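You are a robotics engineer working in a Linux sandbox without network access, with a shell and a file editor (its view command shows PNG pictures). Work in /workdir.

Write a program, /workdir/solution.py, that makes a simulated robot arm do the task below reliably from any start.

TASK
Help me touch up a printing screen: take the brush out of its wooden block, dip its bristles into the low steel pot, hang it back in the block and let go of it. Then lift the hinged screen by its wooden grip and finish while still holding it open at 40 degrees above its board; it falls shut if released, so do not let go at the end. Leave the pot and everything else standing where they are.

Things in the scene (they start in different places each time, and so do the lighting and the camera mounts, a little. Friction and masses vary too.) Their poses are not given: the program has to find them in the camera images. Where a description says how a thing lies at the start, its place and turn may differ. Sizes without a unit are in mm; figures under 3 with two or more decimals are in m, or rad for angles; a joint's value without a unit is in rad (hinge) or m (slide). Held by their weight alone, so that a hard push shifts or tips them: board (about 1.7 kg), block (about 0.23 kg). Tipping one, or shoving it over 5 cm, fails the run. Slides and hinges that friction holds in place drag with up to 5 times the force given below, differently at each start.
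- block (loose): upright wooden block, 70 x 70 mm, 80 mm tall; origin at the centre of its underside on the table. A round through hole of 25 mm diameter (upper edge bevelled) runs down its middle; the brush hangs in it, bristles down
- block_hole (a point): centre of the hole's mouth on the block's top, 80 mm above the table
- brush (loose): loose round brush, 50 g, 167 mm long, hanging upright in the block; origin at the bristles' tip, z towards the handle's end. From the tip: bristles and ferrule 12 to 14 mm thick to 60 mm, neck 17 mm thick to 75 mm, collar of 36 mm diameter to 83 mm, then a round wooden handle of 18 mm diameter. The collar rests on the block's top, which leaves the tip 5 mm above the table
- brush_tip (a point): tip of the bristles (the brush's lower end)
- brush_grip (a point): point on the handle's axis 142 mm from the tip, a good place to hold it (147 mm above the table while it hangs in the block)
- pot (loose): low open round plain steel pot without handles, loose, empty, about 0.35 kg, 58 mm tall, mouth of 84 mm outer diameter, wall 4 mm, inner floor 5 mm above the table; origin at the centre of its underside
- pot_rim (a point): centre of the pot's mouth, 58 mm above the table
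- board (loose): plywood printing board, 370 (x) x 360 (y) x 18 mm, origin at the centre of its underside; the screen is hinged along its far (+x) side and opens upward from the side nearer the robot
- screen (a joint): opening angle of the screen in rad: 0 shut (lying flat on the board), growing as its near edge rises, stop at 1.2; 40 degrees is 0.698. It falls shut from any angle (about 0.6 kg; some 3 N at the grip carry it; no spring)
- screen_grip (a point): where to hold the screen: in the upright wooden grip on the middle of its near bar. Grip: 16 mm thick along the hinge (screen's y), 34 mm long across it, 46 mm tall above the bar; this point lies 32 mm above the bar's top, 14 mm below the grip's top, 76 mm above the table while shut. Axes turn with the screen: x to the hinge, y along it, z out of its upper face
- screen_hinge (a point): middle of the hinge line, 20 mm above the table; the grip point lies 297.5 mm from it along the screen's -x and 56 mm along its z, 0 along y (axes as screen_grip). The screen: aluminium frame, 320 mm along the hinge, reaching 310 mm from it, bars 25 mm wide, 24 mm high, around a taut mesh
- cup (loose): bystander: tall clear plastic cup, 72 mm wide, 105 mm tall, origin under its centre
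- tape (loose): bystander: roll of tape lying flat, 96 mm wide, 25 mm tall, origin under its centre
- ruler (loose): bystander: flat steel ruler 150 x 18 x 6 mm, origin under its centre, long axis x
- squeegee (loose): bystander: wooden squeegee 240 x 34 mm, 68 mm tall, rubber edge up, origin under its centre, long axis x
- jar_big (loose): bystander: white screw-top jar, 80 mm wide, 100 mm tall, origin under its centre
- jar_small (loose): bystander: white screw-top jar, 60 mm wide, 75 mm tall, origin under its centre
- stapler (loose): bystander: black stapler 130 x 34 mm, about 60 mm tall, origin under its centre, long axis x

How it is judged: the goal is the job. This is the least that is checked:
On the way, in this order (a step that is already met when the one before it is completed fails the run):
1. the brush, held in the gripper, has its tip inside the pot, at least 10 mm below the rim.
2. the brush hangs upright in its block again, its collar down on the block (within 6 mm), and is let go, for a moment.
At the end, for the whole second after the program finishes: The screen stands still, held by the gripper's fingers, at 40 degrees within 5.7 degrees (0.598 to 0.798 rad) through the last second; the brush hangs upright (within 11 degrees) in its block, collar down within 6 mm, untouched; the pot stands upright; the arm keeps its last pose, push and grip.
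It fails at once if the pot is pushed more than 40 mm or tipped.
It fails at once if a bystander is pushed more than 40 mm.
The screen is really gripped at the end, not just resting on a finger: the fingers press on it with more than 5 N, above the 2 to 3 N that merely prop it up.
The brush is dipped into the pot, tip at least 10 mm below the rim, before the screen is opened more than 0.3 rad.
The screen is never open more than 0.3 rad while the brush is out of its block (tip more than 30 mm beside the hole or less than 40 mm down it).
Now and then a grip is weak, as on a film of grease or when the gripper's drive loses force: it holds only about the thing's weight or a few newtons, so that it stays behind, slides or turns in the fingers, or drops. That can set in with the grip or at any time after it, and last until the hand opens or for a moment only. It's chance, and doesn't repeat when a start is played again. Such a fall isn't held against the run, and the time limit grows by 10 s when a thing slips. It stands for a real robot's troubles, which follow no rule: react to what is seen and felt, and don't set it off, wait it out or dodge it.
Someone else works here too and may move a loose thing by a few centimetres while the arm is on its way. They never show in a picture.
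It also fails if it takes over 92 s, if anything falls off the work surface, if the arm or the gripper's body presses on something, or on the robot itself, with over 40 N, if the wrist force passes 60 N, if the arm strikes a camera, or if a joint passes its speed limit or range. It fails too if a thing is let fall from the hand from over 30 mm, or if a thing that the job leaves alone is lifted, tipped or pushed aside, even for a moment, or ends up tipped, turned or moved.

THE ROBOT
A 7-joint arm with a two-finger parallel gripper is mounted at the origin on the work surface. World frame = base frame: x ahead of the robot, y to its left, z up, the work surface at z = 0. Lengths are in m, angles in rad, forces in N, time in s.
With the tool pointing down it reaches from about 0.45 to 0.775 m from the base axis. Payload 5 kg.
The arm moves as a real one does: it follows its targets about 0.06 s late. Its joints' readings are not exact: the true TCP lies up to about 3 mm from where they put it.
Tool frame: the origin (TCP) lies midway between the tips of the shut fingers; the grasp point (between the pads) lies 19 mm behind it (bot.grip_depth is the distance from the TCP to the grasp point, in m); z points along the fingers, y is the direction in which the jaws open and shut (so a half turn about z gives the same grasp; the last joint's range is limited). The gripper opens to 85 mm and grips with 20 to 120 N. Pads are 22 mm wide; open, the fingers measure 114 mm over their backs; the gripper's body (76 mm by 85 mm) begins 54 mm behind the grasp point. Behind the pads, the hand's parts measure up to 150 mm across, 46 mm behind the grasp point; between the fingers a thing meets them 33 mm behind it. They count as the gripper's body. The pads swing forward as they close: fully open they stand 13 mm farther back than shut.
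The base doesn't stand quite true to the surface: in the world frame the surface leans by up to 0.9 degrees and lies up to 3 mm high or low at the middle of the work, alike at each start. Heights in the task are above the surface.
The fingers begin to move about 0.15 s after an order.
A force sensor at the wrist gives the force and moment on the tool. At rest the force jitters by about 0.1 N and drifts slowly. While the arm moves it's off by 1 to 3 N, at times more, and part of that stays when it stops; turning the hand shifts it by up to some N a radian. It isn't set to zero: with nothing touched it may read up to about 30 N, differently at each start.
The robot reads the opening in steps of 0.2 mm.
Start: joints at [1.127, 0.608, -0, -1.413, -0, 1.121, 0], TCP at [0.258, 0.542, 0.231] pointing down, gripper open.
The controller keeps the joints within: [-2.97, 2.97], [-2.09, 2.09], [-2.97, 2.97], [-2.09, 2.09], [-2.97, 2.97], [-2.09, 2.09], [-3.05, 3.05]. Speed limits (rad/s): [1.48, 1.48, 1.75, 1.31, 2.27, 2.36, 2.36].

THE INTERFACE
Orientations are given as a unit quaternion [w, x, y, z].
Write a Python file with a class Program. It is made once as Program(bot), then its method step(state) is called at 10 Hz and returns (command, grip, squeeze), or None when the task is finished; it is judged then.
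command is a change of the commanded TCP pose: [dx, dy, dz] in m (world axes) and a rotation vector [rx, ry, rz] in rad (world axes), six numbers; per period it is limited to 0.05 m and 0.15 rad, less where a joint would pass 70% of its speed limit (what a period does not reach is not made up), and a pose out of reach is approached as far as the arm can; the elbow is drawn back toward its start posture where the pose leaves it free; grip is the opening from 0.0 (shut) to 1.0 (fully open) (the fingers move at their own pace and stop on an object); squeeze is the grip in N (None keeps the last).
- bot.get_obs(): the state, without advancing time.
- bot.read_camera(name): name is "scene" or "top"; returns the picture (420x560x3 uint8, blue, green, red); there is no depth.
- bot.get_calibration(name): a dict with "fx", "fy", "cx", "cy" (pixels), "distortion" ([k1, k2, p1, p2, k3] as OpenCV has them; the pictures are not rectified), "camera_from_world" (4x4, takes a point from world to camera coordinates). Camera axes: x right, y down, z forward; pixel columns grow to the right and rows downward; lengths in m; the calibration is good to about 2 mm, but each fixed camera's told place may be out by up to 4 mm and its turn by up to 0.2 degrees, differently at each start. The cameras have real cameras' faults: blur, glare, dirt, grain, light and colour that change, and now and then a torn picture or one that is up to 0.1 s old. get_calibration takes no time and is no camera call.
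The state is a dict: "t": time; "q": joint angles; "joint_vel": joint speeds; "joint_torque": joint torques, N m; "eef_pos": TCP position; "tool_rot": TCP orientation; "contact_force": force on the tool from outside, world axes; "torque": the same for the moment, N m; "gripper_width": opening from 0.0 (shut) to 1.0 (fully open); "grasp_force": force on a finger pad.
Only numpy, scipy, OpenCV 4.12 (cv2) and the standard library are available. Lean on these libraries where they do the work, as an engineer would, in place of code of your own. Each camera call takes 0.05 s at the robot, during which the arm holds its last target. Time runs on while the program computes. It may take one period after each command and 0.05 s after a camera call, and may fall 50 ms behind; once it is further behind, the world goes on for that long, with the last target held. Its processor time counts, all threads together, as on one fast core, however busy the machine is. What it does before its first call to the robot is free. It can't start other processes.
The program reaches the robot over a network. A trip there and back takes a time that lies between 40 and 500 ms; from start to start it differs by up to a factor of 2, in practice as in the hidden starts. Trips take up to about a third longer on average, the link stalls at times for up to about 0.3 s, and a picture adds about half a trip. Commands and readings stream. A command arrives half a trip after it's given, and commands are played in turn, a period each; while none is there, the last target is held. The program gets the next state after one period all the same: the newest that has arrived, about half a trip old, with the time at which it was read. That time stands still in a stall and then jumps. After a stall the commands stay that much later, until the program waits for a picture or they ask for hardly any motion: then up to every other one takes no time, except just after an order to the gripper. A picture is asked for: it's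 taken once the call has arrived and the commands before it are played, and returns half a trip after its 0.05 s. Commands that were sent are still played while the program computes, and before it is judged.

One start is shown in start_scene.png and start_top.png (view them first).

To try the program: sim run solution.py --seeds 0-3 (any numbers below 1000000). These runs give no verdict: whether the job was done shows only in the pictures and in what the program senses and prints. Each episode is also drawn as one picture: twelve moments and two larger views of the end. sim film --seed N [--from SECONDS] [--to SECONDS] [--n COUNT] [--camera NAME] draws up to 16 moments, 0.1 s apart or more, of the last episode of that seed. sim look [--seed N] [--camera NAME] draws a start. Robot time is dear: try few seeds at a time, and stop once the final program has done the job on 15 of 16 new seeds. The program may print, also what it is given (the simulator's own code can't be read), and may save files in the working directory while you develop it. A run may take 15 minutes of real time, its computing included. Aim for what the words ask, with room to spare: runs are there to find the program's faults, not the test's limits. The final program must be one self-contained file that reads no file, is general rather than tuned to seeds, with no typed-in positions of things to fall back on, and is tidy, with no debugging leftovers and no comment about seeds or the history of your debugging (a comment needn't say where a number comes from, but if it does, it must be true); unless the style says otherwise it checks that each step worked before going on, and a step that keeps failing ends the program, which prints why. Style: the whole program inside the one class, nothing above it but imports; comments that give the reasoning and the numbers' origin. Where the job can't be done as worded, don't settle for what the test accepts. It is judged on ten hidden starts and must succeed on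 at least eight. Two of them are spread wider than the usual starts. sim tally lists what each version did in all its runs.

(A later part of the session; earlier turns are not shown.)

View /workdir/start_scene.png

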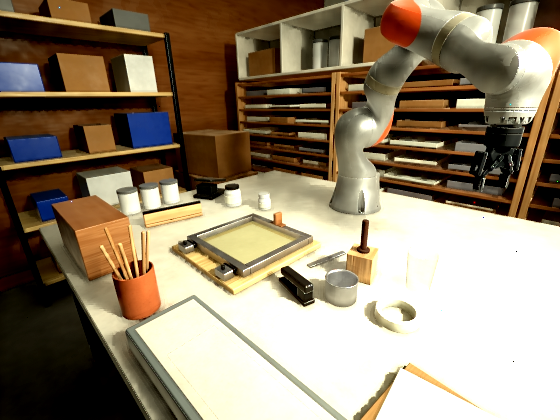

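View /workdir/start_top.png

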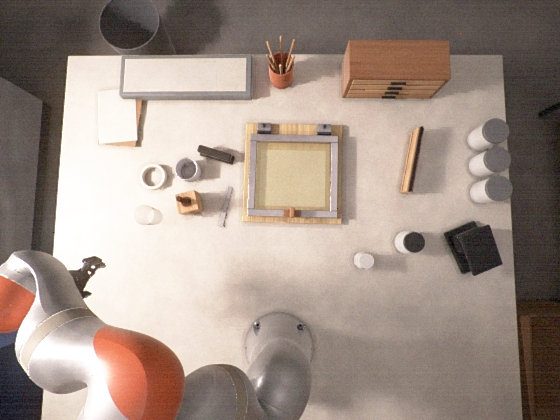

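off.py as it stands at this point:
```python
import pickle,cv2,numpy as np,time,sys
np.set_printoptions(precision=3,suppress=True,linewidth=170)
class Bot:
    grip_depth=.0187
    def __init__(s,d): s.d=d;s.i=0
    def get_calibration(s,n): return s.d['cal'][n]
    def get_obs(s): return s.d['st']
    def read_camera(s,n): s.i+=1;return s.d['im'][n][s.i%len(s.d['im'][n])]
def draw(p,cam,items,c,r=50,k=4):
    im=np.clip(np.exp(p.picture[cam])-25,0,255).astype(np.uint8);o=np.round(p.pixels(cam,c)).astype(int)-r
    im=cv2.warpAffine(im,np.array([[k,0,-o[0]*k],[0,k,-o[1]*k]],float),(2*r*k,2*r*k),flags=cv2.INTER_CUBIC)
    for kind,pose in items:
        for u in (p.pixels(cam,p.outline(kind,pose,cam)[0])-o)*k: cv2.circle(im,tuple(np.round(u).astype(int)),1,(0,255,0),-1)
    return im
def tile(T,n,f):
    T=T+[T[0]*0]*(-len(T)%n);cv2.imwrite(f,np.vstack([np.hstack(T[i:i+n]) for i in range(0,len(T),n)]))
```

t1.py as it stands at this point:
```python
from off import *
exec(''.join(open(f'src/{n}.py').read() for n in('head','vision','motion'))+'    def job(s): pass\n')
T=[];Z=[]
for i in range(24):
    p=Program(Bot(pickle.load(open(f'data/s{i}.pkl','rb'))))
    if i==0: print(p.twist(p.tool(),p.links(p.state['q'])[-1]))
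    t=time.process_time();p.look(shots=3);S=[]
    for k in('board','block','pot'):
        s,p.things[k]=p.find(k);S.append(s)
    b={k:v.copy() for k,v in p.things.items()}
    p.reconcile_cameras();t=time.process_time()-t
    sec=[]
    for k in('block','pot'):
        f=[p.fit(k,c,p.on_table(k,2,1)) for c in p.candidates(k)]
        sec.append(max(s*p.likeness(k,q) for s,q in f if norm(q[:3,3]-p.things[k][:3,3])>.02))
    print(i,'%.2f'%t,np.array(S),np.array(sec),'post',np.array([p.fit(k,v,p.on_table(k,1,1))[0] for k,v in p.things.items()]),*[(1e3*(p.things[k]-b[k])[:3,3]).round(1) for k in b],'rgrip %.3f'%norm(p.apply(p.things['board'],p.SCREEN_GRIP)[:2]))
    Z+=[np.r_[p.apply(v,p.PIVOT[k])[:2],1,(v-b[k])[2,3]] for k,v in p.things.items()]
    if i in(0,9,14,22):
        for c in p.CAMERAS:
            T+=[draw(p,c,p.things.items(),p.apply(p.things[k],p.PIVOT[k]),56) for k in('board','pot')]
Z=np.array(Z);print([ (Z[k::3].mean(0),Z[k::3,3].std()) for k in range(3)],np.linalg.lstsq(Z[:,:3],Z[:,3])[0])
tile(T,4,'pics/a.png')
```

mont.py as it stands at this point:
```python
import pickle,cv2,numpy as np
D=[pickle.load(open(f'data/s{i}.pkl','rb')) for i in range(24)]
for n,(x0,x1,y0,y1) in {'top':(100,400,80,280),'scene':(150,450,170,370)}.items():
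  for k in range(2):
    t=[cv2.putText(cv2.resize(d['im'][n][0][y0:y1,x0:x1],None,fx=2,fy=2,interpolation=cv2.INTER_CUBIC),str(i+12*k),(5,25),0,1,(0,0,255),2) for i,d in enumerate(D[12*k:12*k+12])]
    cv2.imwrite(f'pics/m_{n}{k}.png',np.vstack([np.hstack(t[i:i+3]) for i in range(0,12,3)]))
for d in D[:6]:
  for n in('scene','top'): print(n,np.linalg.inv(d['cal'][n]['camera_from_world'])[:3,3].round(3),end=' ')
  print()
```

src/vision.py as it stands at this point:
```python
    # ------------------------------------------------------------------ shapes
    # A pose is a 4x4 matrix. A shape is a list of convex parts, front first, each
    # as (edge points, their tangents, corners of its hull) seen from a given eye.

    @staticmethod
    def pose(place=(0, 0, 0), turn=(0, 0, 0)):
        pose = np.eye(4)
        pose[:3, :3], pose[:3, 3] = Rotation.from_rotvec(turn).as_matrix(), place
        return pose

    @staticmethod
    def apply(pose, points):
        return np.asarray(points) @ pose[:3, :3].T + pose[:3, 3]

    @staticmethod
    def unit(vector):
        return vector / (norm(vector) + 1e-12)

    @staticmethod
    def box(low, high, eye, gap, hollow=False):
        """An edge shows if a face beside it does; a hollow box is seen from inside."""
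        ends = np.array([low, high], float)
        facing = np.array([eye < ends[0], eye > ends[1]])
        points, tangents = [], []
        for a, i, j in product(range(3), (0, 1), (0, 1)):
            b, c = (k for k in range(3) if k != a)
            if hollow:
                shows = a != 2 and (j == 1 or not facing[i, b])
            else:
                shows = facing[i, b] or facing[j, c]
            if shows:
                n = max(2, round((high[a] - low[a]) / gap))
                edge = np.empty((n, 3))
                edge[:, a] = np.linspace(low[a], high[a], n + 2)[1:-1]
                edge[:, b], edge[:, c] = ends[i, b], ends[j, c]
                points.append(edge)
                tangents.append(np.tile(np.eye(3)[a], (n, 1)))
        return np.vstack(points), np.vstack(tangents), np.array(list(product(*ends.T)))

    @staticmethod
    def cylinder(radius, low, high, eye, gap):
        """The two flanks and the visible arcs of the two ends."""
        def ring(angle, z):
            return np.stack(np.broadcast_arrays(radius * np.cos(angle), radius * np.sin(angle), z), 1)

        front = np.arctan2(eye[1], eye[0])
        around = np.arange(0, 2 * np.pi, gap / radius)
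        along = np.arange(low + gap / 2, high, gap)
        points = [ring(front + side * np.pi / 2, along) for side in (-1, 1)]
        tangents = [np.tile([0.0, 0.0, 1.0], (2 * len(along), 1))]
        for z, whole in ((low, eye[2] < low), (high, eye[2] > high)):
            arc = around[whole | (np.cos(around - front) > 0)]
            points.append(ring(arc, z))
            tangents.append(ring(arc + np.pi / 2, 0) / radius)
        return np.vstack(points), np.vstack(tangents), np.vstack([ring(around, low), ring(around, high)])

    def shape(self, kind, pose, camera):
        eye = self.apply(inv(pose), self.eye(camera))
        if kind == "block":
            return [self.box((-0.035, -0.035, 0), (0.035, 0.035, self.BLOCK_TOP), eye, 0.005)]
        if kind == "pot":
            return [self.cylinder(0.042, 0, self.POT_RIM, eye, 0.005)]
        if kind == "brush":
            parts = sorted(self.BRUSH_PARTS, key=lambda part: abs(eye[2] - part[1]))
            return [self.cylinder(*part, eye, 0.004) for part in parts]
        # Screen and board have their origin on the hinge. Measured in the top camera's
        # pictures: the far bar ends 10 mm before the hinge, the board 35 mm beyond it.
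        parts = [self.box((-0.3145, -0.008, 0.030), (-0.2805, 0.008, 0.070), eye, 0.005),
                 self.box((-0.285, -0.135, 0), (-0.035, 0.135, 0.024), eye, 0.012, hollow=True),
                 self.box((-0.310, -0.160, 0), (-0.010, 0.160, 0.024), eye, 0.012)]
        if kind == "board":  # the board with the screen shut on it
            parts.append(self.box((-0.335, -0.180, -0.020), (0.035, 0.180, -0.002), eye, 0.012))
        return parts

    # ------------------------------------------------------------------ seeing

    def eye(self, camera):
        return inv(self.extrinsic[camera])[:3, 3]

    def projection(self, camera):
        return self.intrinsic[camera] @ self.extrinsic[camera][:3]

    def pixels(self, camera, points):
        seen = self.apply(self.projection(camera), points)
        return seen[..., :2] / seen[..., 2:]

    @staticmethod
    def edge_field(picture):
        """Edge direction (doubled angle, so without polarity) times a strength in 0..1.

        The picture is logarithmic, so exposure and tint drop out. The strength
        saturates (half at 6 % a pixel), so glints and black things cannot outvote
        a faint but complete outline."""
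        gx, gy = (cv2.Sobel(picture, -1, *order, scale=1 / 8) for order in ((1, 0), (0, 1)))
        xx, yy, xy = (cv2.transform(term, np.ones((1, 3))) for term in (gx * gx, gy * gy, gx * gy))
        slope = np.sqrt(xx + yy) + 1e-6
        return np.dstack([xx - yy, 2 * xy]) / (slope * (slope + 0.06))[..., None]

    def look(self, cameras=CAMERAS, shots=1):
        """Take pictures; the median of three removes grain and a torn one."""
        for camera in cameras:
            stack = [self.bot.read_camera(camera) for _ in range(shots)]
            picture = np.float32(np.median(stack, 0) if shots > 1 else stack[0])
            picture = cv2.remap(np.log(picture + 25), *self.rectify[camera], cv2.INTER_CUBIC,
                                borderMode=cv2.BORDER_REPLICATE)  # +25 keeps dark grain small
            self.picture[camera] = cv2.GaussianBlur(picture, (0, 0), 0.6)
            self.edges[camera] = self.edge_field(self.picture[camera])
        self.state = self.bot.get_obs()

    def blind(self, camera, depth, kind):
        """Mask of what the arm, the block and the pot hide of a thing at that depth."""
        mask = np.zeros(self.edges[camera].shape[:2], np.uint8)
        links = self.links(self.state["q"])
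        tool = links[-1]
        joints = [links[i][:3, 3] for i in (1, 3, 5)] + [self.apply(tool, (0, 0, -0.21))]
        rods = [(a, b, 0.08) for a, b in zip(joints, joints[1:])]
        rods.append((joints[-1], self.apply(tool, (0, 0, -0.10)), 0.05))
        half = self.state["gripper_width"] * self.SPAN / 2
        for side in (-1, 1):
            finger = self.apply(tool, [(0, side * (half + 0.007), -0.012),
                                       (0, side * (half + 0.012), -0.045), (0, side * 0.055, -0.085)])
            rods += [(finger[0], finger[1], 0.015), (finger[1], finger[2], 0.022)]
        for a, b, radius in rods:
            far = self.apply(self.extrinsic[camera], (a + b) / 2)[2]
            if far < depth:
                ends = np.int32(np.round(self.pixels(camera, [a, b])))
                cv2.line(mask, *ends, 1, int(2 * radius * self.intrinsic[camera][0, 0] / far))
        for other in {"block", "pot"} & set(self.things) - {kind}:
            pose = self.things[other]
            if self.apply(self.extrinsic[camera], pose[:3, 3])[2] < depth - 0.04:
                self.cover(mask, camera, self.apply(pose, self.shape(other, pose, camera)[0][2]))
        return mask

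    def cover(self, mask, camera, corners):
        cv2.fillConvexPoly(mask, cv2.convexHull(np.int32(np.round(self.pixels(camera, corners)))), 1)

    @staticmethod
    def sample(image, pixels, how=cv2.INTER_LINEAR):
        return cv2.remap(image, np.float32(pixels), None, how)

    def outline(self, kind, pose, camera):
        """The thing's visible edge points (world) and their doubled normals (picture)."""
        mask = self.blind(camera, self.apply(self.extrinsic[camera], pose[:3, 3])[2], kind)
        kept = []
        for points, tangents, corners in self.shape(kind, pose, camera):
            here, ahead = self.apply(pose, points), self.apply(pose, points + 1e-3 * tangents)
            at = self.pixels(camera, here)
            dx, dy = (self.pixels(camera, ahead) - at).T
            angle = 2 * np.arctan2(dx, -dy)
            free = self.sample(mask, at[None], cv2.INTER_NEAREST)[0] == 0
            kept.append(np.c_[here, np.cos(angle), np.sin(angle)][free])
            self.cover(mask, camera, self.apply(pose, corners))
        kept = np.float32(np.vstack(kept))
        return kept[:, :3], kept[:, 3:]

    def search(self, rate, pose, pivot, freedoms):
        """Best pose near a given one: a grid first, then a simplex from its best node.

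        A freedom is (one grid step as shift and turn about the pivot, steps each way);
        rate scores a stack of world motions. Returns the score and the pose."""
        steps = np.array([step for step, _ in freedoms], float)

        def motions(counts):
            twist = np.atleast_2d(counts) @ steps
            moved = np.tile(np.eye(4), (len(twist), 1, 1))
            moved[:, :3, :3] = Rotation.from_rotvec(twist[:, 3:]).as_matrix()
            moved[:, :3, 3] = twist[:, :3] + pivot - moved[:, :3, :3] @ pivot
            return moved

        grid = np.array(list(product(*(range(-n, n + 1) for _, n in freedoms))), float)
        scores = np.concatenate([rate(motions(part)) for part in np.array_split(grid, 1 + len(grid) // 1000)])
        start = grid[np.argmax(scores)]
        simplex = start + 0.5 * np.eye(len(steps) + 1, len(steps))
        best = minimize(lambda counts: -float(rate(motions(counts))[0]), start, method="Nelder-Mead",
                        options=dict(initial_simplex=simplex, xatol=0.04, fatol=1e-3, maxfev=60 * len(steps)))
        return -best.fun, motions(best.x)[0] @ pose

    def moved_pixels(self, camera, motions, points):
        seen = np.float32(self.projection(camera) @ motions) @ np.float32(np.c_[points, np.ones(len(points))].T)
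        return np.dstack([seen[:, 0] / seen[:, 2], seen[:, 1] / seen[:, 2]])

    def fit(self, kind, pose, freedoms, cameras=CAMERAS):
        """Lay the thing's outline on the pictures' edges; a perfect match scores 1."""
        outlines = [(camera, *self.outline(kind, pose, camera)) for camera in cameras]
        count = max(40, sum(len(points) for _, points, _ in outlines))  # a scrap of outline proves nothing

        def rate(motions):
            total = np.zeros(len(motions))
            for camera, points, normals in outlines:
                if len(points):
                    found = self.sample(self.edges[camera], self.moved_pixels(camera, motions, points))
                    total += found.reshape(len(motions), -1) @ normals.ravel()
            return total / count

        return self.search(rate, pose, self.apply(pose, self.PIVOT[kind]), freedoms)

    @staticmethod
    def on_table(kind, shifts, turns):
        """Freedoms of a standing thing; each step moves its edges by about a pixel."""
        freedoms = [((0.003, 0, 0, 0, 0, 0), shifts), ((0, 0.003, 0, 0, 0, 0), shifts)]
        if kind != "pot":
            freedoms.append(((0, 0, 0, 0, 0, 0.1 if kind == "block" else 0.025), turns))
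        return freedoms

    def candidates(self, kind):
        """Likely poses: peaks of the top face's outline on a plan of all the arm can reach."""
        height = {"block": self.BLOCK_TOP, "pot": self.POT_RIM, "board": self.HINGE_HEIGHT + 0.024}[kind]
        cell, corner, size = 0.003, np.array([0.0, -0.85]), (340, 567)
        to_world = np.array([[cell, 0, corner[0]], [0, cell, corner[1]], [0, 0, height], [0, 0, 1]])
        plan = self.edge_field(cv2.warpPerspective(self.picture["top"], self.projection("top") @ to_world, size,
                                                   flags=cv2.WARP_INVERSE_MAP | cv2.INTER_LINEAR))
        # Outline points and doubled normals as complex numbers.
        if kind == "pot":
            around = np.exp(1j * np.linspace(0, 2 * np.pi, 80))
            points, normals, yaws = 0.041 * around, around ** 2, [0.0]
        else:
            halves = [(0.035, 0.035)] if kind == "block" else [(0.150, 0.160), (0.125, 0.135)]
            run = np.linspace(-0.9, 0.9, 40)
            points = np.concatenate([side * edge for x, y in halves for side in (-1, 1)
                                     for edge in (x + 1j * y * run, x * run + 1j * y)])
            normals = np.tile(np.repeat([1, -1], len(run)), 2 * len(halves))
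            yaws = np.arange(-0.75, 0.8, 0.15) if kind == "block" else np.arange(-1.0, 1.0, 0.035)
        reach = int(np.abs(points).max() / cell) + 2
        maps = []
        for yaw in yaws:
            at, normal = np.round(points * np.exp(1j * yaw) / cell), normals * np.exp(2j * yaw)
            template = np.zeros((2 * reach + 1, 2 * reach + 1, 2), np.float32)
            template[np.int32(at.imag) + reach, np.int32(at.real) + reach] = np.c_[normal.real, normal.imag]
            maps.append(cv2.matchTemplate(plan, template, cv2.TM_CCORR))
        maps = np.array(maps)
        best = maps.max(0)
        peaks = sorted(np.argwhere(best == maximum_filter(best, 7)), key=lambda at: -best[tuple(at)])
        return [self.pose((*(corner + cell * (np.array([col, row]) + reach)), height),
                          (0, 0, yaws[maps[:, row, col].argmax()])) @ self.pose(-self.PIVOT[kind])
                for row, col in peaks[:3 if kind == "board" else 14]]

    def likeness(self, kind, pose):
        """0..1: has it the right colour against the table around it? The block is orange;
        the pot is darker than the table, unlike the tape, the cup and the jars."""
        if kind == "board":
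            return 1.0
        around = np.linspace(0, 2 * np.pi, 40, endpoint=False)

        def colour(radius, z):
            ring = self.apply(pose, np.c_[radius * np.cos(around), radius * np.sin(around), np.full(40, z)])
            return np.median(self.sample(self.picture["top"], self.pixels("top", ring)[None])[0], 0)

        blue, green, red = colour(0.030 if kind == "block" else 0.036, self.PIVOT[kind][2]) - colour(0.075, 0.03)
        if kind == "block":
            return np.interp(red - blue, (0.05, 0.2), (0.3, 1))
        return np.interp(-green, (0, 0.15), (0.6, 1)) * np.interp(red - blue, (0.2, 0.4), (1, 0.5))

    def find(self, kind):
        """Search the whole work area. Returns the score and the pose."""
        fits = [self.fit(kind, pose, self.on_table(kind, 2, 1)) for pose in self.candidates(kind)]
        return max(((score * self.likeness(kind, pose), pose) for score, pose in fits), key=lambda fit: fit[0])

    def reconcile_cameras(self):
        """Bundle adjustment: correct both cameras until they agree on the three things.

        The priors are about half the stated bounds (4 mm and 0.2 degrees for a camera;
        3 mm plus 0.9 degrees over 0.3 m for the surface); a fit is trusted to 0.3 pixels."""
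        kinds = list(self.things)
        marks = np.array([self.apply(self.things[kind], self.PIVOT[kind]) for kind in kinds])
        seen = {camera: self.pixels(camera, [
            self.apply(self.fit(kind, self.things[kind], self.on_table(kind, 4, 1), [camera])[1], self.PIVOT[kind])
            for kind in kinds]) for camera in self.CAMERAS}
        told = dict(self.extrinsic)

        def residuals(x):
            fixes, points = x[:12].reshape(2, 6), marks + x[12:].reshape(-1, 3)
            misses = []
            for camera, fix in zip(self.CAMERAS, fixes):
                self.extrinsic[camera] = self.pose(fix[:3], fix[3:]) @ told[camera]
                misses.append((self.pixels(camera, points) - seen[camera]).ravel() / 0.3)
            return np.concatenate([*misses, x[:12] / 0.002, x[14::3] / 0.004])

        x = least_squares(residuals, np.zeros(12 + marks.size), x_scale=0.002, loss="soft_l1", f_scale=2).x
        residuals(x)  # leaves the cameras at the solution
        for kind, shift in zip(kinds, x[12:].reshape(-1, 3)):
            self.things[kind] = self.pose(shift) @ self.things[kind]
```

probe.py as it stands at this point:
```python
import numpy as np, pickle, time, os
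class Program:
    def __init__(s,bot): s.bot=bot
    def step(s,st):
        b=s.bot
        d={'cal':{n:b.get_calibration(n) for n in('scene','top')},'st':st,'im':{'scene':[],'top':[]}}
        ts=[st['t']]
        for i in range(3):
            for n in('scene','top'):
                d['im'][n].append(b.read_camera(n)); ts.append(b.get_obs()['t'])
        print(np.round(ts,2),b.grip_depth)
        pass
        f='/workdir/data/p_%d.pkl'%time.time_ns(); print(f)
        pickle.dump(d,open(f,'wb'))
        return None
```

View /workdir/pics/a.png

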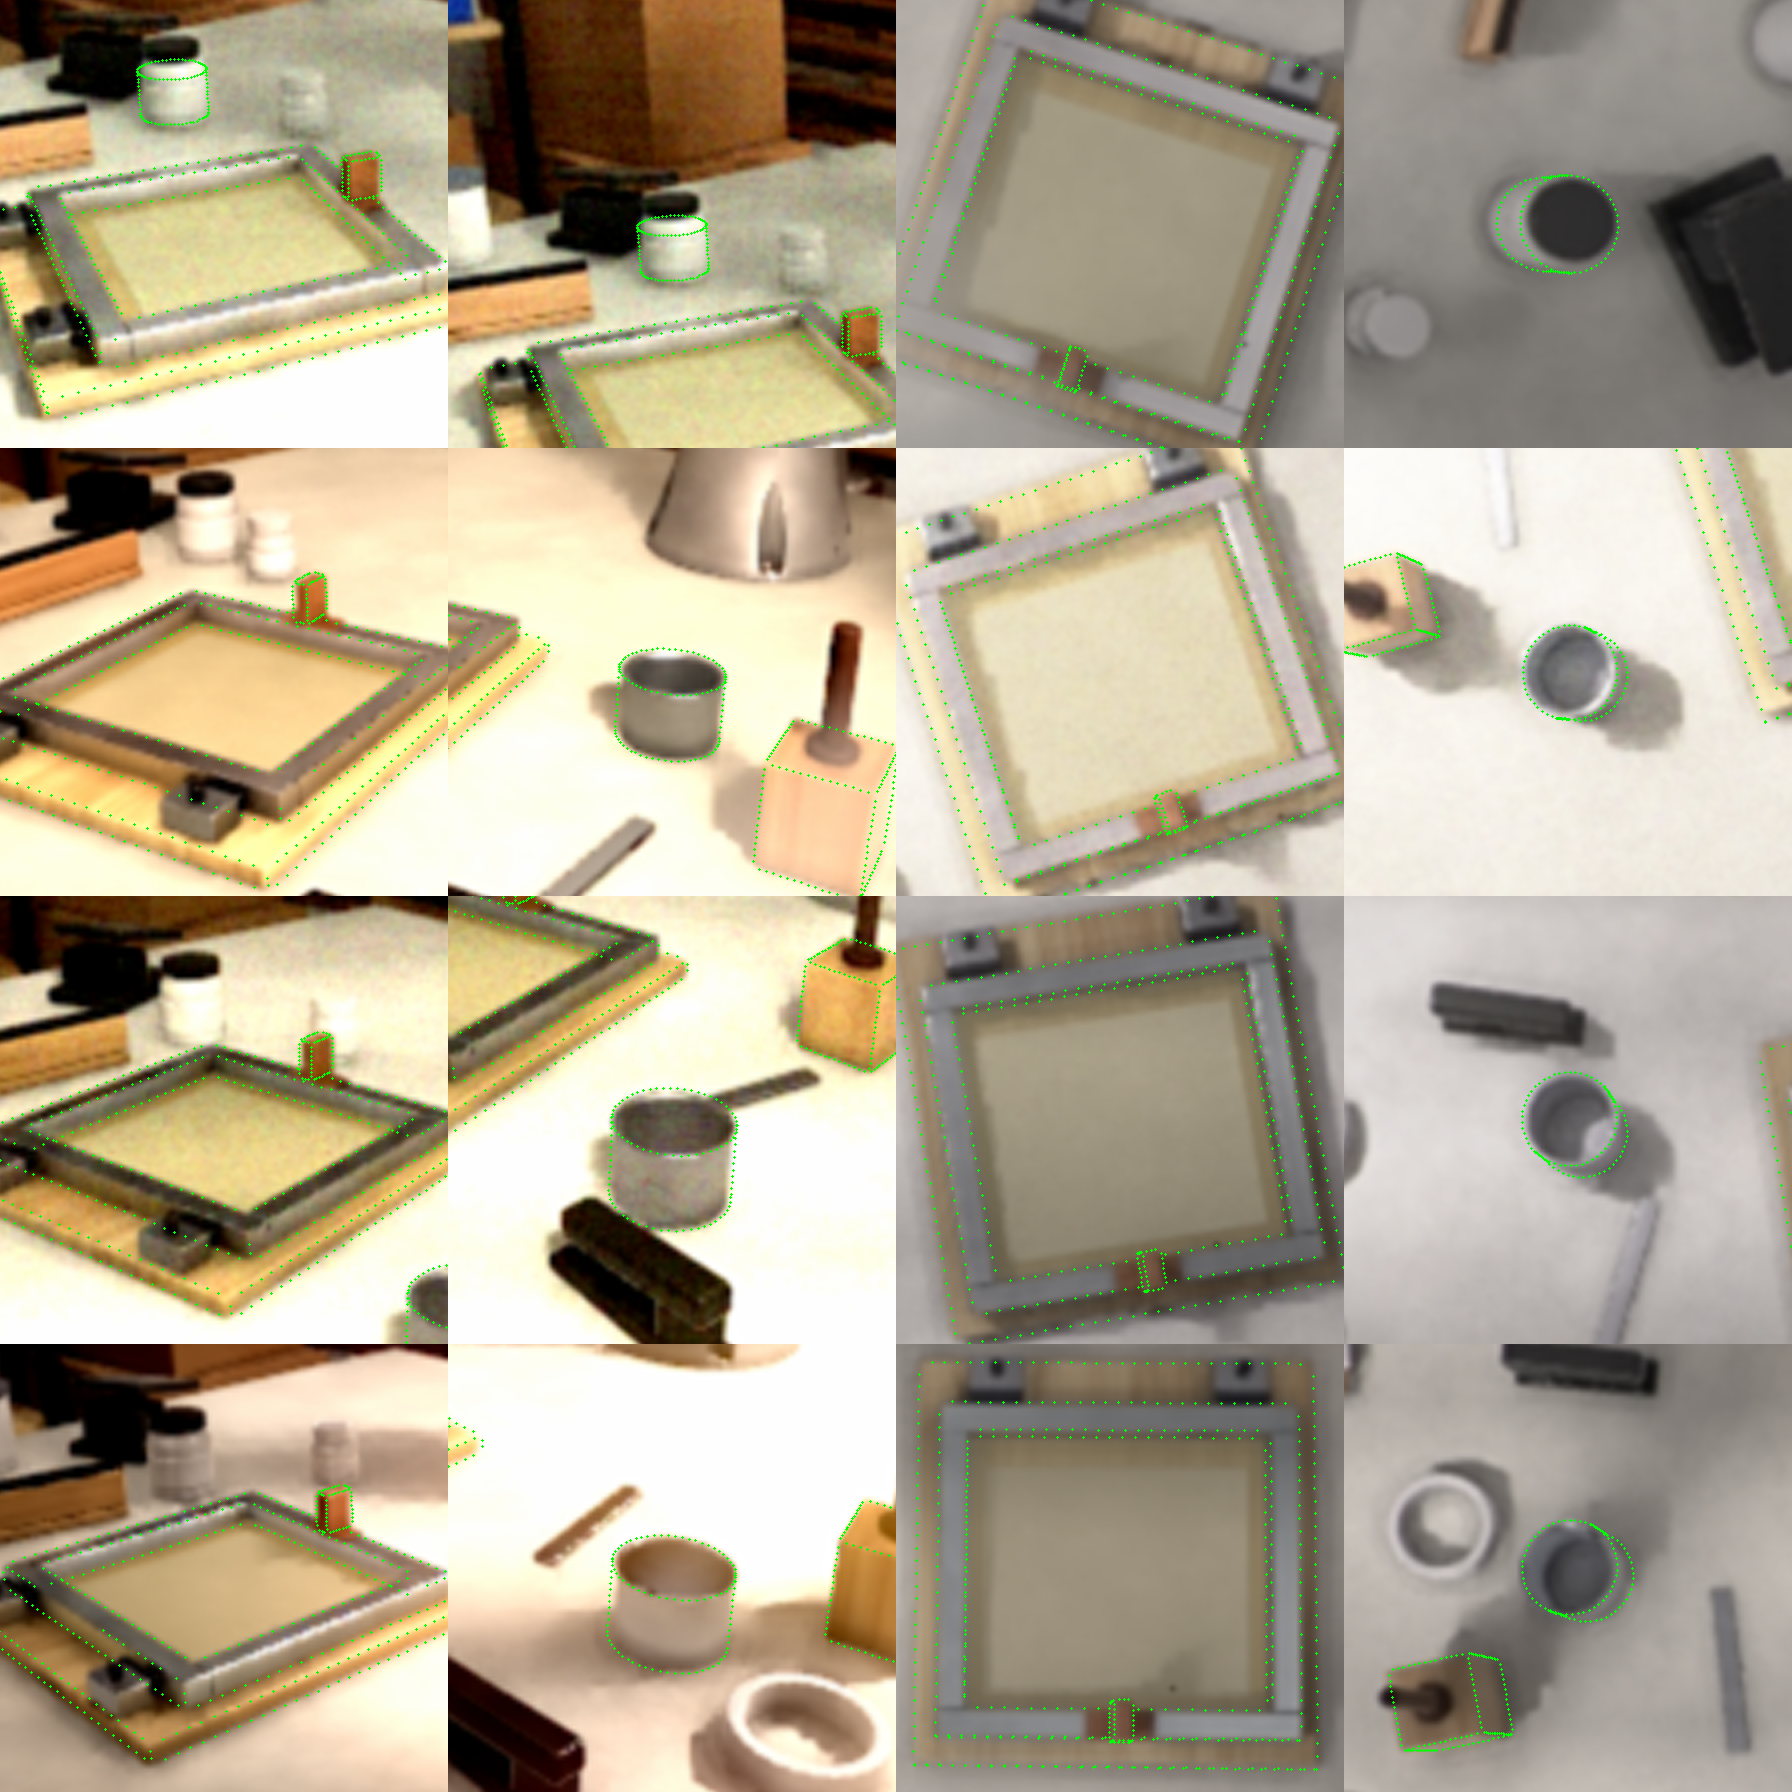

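```bash
cd /workdir; sed -i 's/self.cylinder(0.042, 0, self.POT_RIM/self.cylinder(self.PR, self.PL, self.POT_RIM/' src/vision.py; cat > t2.py <<'E'
from off import *
exec(''.join(open(f'src/{n}.py').read() for n in('head','vision','motion'))+'    def job(s): pass\n')
R={}
for i in range(24):
    p=Program(Bot(pickle.load(open(f'data/s{i}.pkl','rb'))));p.PR=.040;p.PL=.002
    p.look(shots=3)
    for k in('board','block'): s,p.things[k]=p.find(k)
    p.reconcile_cameras()
    f=sorted([(*p.fit('pot',c,p.on_table('pot',2,1)),j) for j,c in enumerate(p.candidates('pot'))],key=lambda x:-x[0])
    out=[];seen=[]
    for s,q,j in f:
        if any(norm(q[:3,3]-x)<.03 for x in seen) or len(seen)>2: continue
        seen.append(q[:3,3])
        e=p.eye('scene')-q[:3,3];a=np.arctan2(e[1],e[0])+np.linspace(-1.2,1.2,30);A=np.linspace(0,6.28,30)
        col=lambda cam,a,r,z:np.median(p.sample(p.picture[cam],p.pixels(cam,q[:3,3]+np.c_[r*np.cos(a),r*np.sin(a),a*0+z])[None])[0],0)[1]
        out.append('%.2f #%d %s wall %.2f in %.2f top %.2f|'%(s,j,q[:2,3].round(2),col('scene',a,.04,.03)-col('scene',a,.07,0),col('scene',A,.025,.058)-col('scene',a,.07,0),col('top',A,.025,.058)-col('top',A,.075,.03)))
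    print(i,*out)
    q=f[0][1]
    for r in(.038,.039,.040,.041,.042):
      for l in(0,.003):
        p.PR,p.PL=r,l;a,b=[p.fit('pot',q,p.on_table('pot',2,1),[c]) for c in p.CAMERAS];R.setdefault((r,l),[]).append((a[0],b[0],1e3*norm(a[1]-b[1])))
for k in R: print(k,np.mean(R[k],0),np.max(R[k],0)[2])
E
OPENBLAS_NUM_THREADS=1 python3 t2.py
```

```text
0 0.47 #2 [0.43 0.32] wall -0.32 in -0.74 top -0.32| 0.43 #1 [ 0.39 -0.5 ] wall 0.13 in 0.10 top -0.76| 0.32 #0 [0.58 0.59] wall -0.08 in 0.00 top -0.11|
1 0.70 #1 [0.5 0.4] wall -0.68 in -1.26 top -0.74| 0.41 #2 [ 0.4 -0.5] wall 0.11 in 0.15 top -0.92| 0.38 #0 [0.63 0.44] wall -0.13 in -0.01 top -0.32|
2 0.64 #1 [0.38 0.24] wall -0.43 in -0.93 top -0.90| 0.32 #0 [0.57 0.51] wall -0.00 in 0.00 top -0.15| 0.30 #6 [0.37 0.18] wall -0.41 in 0.00 top -0.43|
3 0.56 #0 [0.43 0.27] wall -0.68 in -1.08 top -0.65| 0.42 #2 [ 0.37 -0.51] wall 0.52 in 0.42 top -0.91| 0.32 #1 [0.68 0.46] wall -0.00 in 0.00 top -0.26|
4 0.64 #0 [0.43 0.28] wall -0.64 in -1.25 top -0.64| 0.43 #2 [ 0.38 -0.5 ] wall 0.21 in 0.11 top -0.91| 0.32 #1 [0.61 0.45] wall -0.00 in 0.02 top -0.12|
5 0.66 #1 [0.51 0.38] wall -0.65 in -1.36 top -0.67| 0.38 #2 [ 0.39 -0.53] wall -1.28 in 0.22 top -0.87| 0.36 #0 [0.64 0.45] wall -0.02 in 0.01 top -0.10|
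6 0.56 #4 [0.61 0.34] wall -0.24 in -0.64 top -0.53| 0.37 #0 [ 0.36 -0.46] wall -0.11 in -0.22 top -0.94| 0.31 #9 [0.59 0.22] wall -0.48 in -0.44 top -0.37|
7 0.69 #1 [0.36 0.38] wall -0.71 in -1.96 top -0.75| 0.37 #2 [ 0.4  -0.46] wall 0.49 in 0.46 top -0.91| 0.35 #7 [0.57 0.2 ] wall -1.03 in -0.93 top -0.36|
8 0.63 #1 [0.47 0.35] wall -0.35 in -0.83 top -0.63| 0.40 #2 [ 0.35 -0.45] wall -0.14 in 0.05 top -0.77| 0.32 #0 [0.64 0.47] wall -0.02 in -0.00 top -0.11|
9 0.68 #0 [0.46 0.21] wall -0.52 in -1.05 top -0.73| 0.35 #2 [ 0.37 -0.48] wall 0.17 in -0.03 top -0.89| 0.31 #1 [0.63 0.49] wall -0.00 in 0.00 top -0.08|
10 0.70 #0 [0.43 0.2 ] wall -0.61 in -1.21 top -0.78| 0.40 #2 [ 0.39 -0.47] wall 0.08 in 0.05 top -0.93| 0.33 #1 [0.7  0.44] wall -0.01 in -0.21 top -0.31|
11 0.55 #2 [0.67 0.2 ] wall 0.73 in 0.37 top -0.51| 0.39 #0 [ 0.41 -0.46] wall 0.09 in 0.05 top -0.76| 0.34 #11 [0.35 0.22] wall -0.29 in 0.38 top -0.31|
12 0.62 #2 [0.43 0.25] wall -0.26 in -0.42 top -0.49| 0.40 #1 [ 0.4  -0.49] wall 0.09 in 0.09 top -0.74| 0.34 #0 [0.64 0.46] wall -0.00 in 0.00 top -0.49|
13 0.66 #1 [0.41 0.3 ] wall -0.24 in -0.70 top -0.59| 0.37 #2 [ 0.39 -0.44] wall -0.03 in 0.00 top -0.80| 0.32 #0 [0.63 0.41] wall -0.00 in 0.00 top -0.09|
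14 0.67 #1 [0.66 0.24] wall 1.34 in 0.80 top -0.67| 0.38 #2 [ 0.39 -0.47] wall 0.14 in 0.07 top -0.93| 0.36 #5 [0.65 0.48] wall -0.00 in 0.00 top -0.12|
15 0.64 #12 [0.57 0.28] wall -0.62 in -1.23 top -0.58| 0.41 #2 [ 0.38 -0.51] wall 0.05 in -0.02 top -0.85| 0.37 #0 [0.63 0.45] wall -0.00 in 0.07 top -0.15|
16 0.67 #1 [0.47 0.24] wall -0.59 in -0.96 top -0.52| 0.34 #2 [ 0.39 -0.51] wall 0.36 in 0.42 top -0.73| 0.31 #0 [0.59 0.46] wall -0.05 in -0.07 top -0.18|
17 0.60 #1 [0.58 0.28] wall -0.39 in -1.08 top -0.80| 0.41 #2 [ 0.36 -0.47] wall 0.13 in 0.20 top -0.39| 0.36 #10 [0.39 0.3 ] wall -0.60 in -0.58 top -0.62|
18 0.67 #0 [0.56 0.33] wall -0.65 in -1.50 top -0.72| 0.40 #2 [ 0.36 -0.51] wall 0.07 in 0.09 top -0.98| 0.36 #8 [0.45 0.37] wall -0.56 in -0.55 top -0.30|
19 0.66 #1 [0.58 0.22] wall -0.37 in -0.84 top -0.65| 0.37 #2 [ 0.37 -0.45] wall -0.04 in -0.03 top -0.89| 0.35 #0 [0.63 0.47] wall -0.00 in 0.00 top -0.07|
20 0.65 #1 [0.52 0.28] wall -0.67 in -1.24 top -0.77| 0.37 #2 [ 0.38 -0.48] wall 0.13 in -0.00 top -0.87| 0.33 #0 [0.61 0.44] wall 0.07 in 0.14 top -0.06|
21 0.65 #8 [0.56 0.38] wall -0.68 in -1.23 top -0.70| 0.40 #1 [ 0.41 -0.5 ] wall 0.03 in -0.24 top -1.03| 0.30 #0 [0.62 0.47] wall 0.01 in -0.09 top -0.08|
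22 0.51 #3 [0.55 0.33] wall -0.24 in -0.53 top -0.51| 0.37 #1 [ 0.42 -0.48] wall -0.16 in -0.17 top -0.87| 0.29 #0 [0.6  0.45] wall -0.05 in -0.47 top -0.24|
23 0.61 #1 [0.41 0.27] wall -0.72 in -1.43 top -0.51| 0.41 #2 [ 0.41 -0.46] wall 0.09 in -0.00 top -0.62| 0.35 #4 [0.59 0.41] wall -0.00 in 0.10 top -0.18|
(0.038, 0) [0.671 0.682 4.22 ] 9.173345717573795
(0.038, 0.003) [0.667 0.684 3.951] 8.686371270273456
(0.039, 0) [0.675 0.667 5.166] 9.96063690629568
(0.039, 0.003) [0.671 0.67  4.204] 7.65762050610751
(0.04, 0) [0.666 0.636 6.625] 13.997332599822373
(0.04, 0.003) [0.659 0.64  5.004] 13.368336428816306
(0.041, 0) [0.65  0.602 7.504] 18.867755843089117
(0.041, 0.003) [0.64  0.604 5.998] 16.953950992484238
(0.042, 0) [0.62  0.566 7.919] 16.027294417421103
(0.042, 0.003) [0.612 0.566 6.865] 13.894683881046237
```

```bash
cd /workdir; python3 - <<'E'
s=open('src/vision.py').read()
s=s.replace('''        if kind == "pot":
            return [self.cylinder(self.PR, self.PL,''','''        if kind == "pot":  # its body and the rim's inner edge show; the bright outer lip hardly does
            return [self.cylinder(0.0385, 0.002,''').replace("0.041 * around","0.0385 * around").replace("else 14]","else 16]")
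a=s.index("    def likeness");b=s.index("    def find(")
s=s[:a]+'''    def likeness(self, kind, pose):
        """0..1: has it the right shades? The block is more orange than the table. The pot is darker
        than the table, unlike tape and cup, and its mouth is darker than its wall, unlike the jars'."""
        def colour(camera, radius, z, arc=np.pi):
            x, y, _ = self.eye(camera) - pose[:3, 3]
            around = np.arctan2(y, x) + np.linspace(-arc, arc, 30)
            ring = pose[:3, 3] + np.c_[radius * np.cos(around), radius * np.sin(around), np.full(30, z)]
            return np.median(self.sample(self.picture[camera], self.pixels(camera, ring)[None])[0], 0)

        if kind == "block":
            blue, _, red = colour("top", 0.030, self.BLOCK_TOP) - colour("top", 0.075, 0.03)
            return np.interp(red - blue, (0.05, 0.2), (0.3, 1))
        if kind == "pot":
            dark = np.mean(colour("top", 0.075, 0.03) - colour("top", 0.025, self.POT_RIM))
            hollow = np.mean(colour("scene", 0.04, 0.03, 1.2) - colour("scene", 0.025, self.POT_RIM))
            return np.interp(dark, (0.05, 0.25), (0.7, 1)) * np.interp(hollow, (0.03, 0.15), (0.8, 1))
        return 1.0

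'''+s[b:]
s=s.replace("agree on the three things","agree on the things found so far")
open('src/vision.py','w').write(s)
E
cat > src/job.py <<'E'
    def job(self):
        self.look(shots=3)
        for k in('board','block'): s,self.things[k]=self.find(k)
        self.reconcile_cameras()
        s,self.things['pot']=self.find('pot')
        def tr(k):
            self.look()
            for c in(self.CAMERAS,['scene'],['top']):
                s,q=self.fit(k,self.things[k],self.on_table(k,14,1),c);print('%.1f'%self.state['t'],k,c,round(s,2),(1e3*self.twist(self.things[k],q)).round(1),len(self.outline(k,q,c[0])[0]))
                if len(c)==2:Q=q
            self.things[k]=Q;return Q[:3,3].copy()
        U=self.UP;b=self.things['block'][:3,3];j=self.unit((self.eye('scene')-b)*[1,1,0])
        yield from self.move(self.hand(b+U*.22,j)); b=tr('block')
        yield from self.move(self.hand(b+U*.147,j)); self.look()
        yield from self.set_fingers(0,30); yield from self.wait(3); b1=tr('block')
        yield from self.move(self.hand(b+U*.262,j));self.look()
        p=self.things['pot'][:3,3]
        yield from self.move(self.hand(p+U*.262,j));p=tr('pot')
        yield from self.move(self.hand(p+U*.215,j));self.look()
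        yield from self.move(self.hand(p+U*.165,j));tr('pot')
        yield from self.move(self.hand(p+U*.262,j))
        yield from self.move(self.hand(b+U*.262,j));b=b+tr('block')-b1
        yield from self.move(self.hand(b+U*.235,j));self.look()
        yield from self.move(self.hand(b+U*.147,j),.05);self.look()
        yield from self.move(self.hand(b+U*.144,j),.005)
        yield from self.set_fingers(.06)
        yield from self.move(self.hand(b+U*.23,j));tr('block')
        B=self.things['board'];g=self.apply(B,self.SCREEN_GRIP)
        yield from self.move(self.hand(g*[1,1,0]+U*.23,B[:3,1]))
        yield from self.move(self.hand(g+U*.06,B[:3,1]));tr('board')
        B=self.things['board'];g=self.apply(B,self.SCREEN_GRIP);H=self.hand(g+U*.002,B[:3,1])
        yield from self.move(H);tr('board')
        yield from self.set_fingers(0,40);yield from self.wait(5)
        for a in np.linspace(0,.698,40):
            yield self.command(B@self.pose(turn=(0,a,0))@inv(B)@H)
        yield from self.settle();self.look();yield from self.wait(5)
E
cat > src/log.py <<'E'

import pickle,time
np.set_printoptions(precision=3,suppress=True,linewidth=170)
Base=Program
class Program(Base):
    def __init__(s,bot):
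        s.L={'cal':{n:bot.get_calibration(n) for n in s.CAMERAS},'steps':[],'looks':[]};s.raw={}
        class B:
            grip_depth=bot.grip_depth
            def get_obs(_): return bot.get_obs()
            def get_calibration(_,n): return bot.get_calibration(n)
            def read_camera(_,n):
                im=bot.read_camera(n);s.raw.setdefault(n,[]).append(im);return im
        super().__init__(B())
    def look(s,*a,**k):
        s.raw={};super().look(*a,**k);s.L['looks'].append(dict(im=s.raw,st=s.state,things=dict(s.things),ext=dict(s.extrinsic),held=getattr(s,'held',None)))
    def step(s,st):
        try: r=super().step(st)
        except Exception:
            import traceback;print(traceback.format_exc());r=None
        s.L['steps'].append((st,s.target,r))
        if r is None or (st['t']>88 and not hasattr(s,'sv')):
            s.sv=1;f='/workdir/data/p_%d.pkl'%time.time_ns();print(f);pickle.dump(s.L,open(f,'wb'))
        return r
def trace(n,fmt):
    if not hasattr(Base,n): return
    f=getattr(Base,n)
    def g(s,*a,**k):
        o=dict(s.things);t=time.process_time();r=f(s,*a,**k);print('%.1f'%s.state['t'],n,fmt(s,a,r,o));return r
    setattr(Base,n,g)
E
cat > run.sh <<'E'
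#!/bin/bash
# usage: run.sh seeds [extra part] [tag]
cd /workdir; cat src/head.py src/vision.py src/brush.py src/motion.py src/job.py > solution.py
cat solution.py src/log.py $2 > dev.py
sim run dev.py --seeds $1 > out.txt; awk -v t=${3:-r} '/^seed/{s=$2; sub(":","",s)} /\.pkl/{system("mv "$1" data/"t s".pkl")}' out.txt; grep -v '\.pkl' out.txt
E
chmod +x run.sh; touch src/brush.py; time ./run.sh 0-2
```

```text
seed 0: stopped at 24.43 s: the force at the wrist passed 60 N (24.43 s, 1.01 s of it while the program computed)
  peaks (forces smoothed over 0.04 s; joint_speed as a share of its limit): {'wrist_N': 60.06, 'joint_speed': 0.6}
  printed:
    6.5 block ('scene', 'top') 0.56 [-0.7 -0.4  0.   0.   0.  -5.3] 132
    6.5 block ['scene'] 0.61 [-1.2 -0.9  0.   0.   0.  -1.6] 132
    6.5 block ['top'] 0.52 [  0.3   0.2   0.    0.    0.  -36.6] 110
    9.3 block ('scene', 'top') 0.56 [-0.4 -0.2  0.   0.   0.  -1.2] 132
    9.3 block ['scene'] 0.59 [-0.7 -0.5  0.   0.   0.   2.6] 132
    9.3 block ['top'] 0.51 [  0.1   0.5   0.    0.    0.  -11.1] 84
    13.0 pot ('scene', 'top') 0.5 [-1.1 -0.4  0.   0.   0.   0. ] 78
    13.0 pot ['scene'] 0.64 [-7.2 -3.8  0.   0.   0.   0. ] 80
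    13.0 pot ['top'] 0.54 [1.7 4.8 0.  0.  0.  0. ] 90
    15.0 pot ('scene', 'top') 0.48 [-1.8 -1.7  0.   0.   0.   0. ] 79
    15.0 pot ['scene'] 0.6 [-5.9 -4.2  0.   0.   0.   0. ] 80
    15.0 pot ['top'] 0.54 [3.  5.8 0.  0.  0.  0. ] 65
    17.9 block ('scene', 'top') 0.61 [ 0.7  0.5  0.   0.   0.  -8.6] 132
    17.9 block ['scene'] 0.69 [-0.5  0.1  0.   0.   0.   2.4] 132
    17.9 block ['top'] 0.55 [  1.6  -0.1   0.    0.    0.  -50.9] 132
seed 1: stopped at 25.18 s: the force at the wrist passed 60 N (25.18 s, 0.68 s of it while the program computed)
  peaks (forces smoothed over 0.04 s; joint_speed as a share of its limit): {'wrist_N': 60.24, 'joint_speed': 0.38}
  printed:
    7.4 block ('scene', 'top') 0.61 [-0.1 -0.2  0.   0.   0.  22.1] 132
    7.4 block ['scene'] 0.61 [-0.1 -0.2  0.   0.   0.  22.1] 132
    7.4 block ['top'] 0.0 [ -40.5  -42.     0.     0.     0.  -100. ] 24
    10.0 block ('scene', 'top') 0.61 [ 0.2 -0.   0.   0.   0.   1.8] 132
    10.0 block ['scene'] 0.61 [ 0.2 -0.   0.   0.   0.   1.8] 132
    10.0 block ['top'] 0.0 [ -40.5  -42.     0.     0.     0.  -100. ] 24
    13.7 pot ('scene', 'top') 0.72 [-0.3 -0.2  0.   0.   0.   0. ] 95
    13.7 pot ['scene'] 0.79 [-3.8 -1.6  0.   0.   0.   0. ] 95
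    13.7 pot ['top'] 0.69 [0.6 0.9 0.  0.  0.  0. ] 96
    15.6 pot ('scene', 'top') 0.74 [-1.9 -0.9  0.   0.   0.   0. ] 95
    15.6 pot ['scene'] 0.77 [-2.7 -1.5  0.   0.   0.   0. ] 95
    15.6 pot ['top'] 0.72 [-1.6  1.5  0.   0.   0.   0. ] 67
    18.8 block ('scene', 'top') 0.66 [ 0.6  0.5  0.   0.   0.  -0.2] 132
    18.8 block ['scene'] 0.66 [ 0.6  0.5  0.   0.   0.  -0.2] 132
    18.8 block ['top'] 0.0 [ -40.5  -42.     0.     0.     0.  -100. ] 40
seed 2: stopped at 26.32 s: the force at the wrist passed 60 N (26.32 s, 0.65 s of it while the program computed)
  peaks (forces smoothed over 0.04 s; joint_speed as a share of its limit): {'wrist_N': 60.02, 'joint_speed': 0.6}
  printed:
    6.6 block ('scene', 'top') 0.58 [0. 0. 0. 0. 0. 0.] 132
    6.6 block ['scene'] 0.66 [-0.5 -0.2  0.   0.   0.   8.2] 132
    6.6 block ['top'] 0.47 [   3.6   -0.9    0.     0.     0.  -126.7] 55
    9.4 block ('scene', 'top') 0.57 [-0.9 -0.9  0.   0.   0.  -1.9] 132
    9.4 block ['scene'] 0.64 [-1.1 -0.4  0.   0.   0.   2.2] 132
    9.4 block ['top'] 0.42 [  2.8  -1.4   0.    0.    0.  -99.6] 42
    13.9 pot ('scene', 'top') 0.72 [0.6 0.  0.  0.  0.  0. ] 95
    13.9 pot ['scene'] 0.75 [-1.2 -1.9  0.   0.   0.   0. ] 95
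    13.9 pot ['top'] 0.69 [0.9 0.8 0.  0.  0.  0. ] 54
    16.0 pot ('scene', 'top') 0.61 [-1.6 -2.1  0.   0.   0.   0. ] 95
    16.0 pot ['scene'] 0.73 [-0.4 -1.7  0.   0.   0.   0. ] 95
    16.0 pot ['top'] 0.26 [43.2 24.1  0.   0.   0.   0. ] 8
    19.7 block ('scene', 'top') 0.64 [  1.2   1.1   0.    0.    0.  -16.3] 132
    19.7 block ['scene'] 0.7 [ 0.5  0.8  0.   0.   0.  12.6] 132
    19.7 block ['top'] 0.58 [  2.7   0.8   0.    0.    0.  -93.6] 81
seed 0 drawn, picture: /workdir/pics/film_27_0.png
seed 1 drawn, picture: /workdir/pics/film_27_1.png
seed 2 drawn, picture: /workdir/pics/film_27_2.png
3 run

real	0m52.606s
user	0m0.061s
sys	0m0.019s
```

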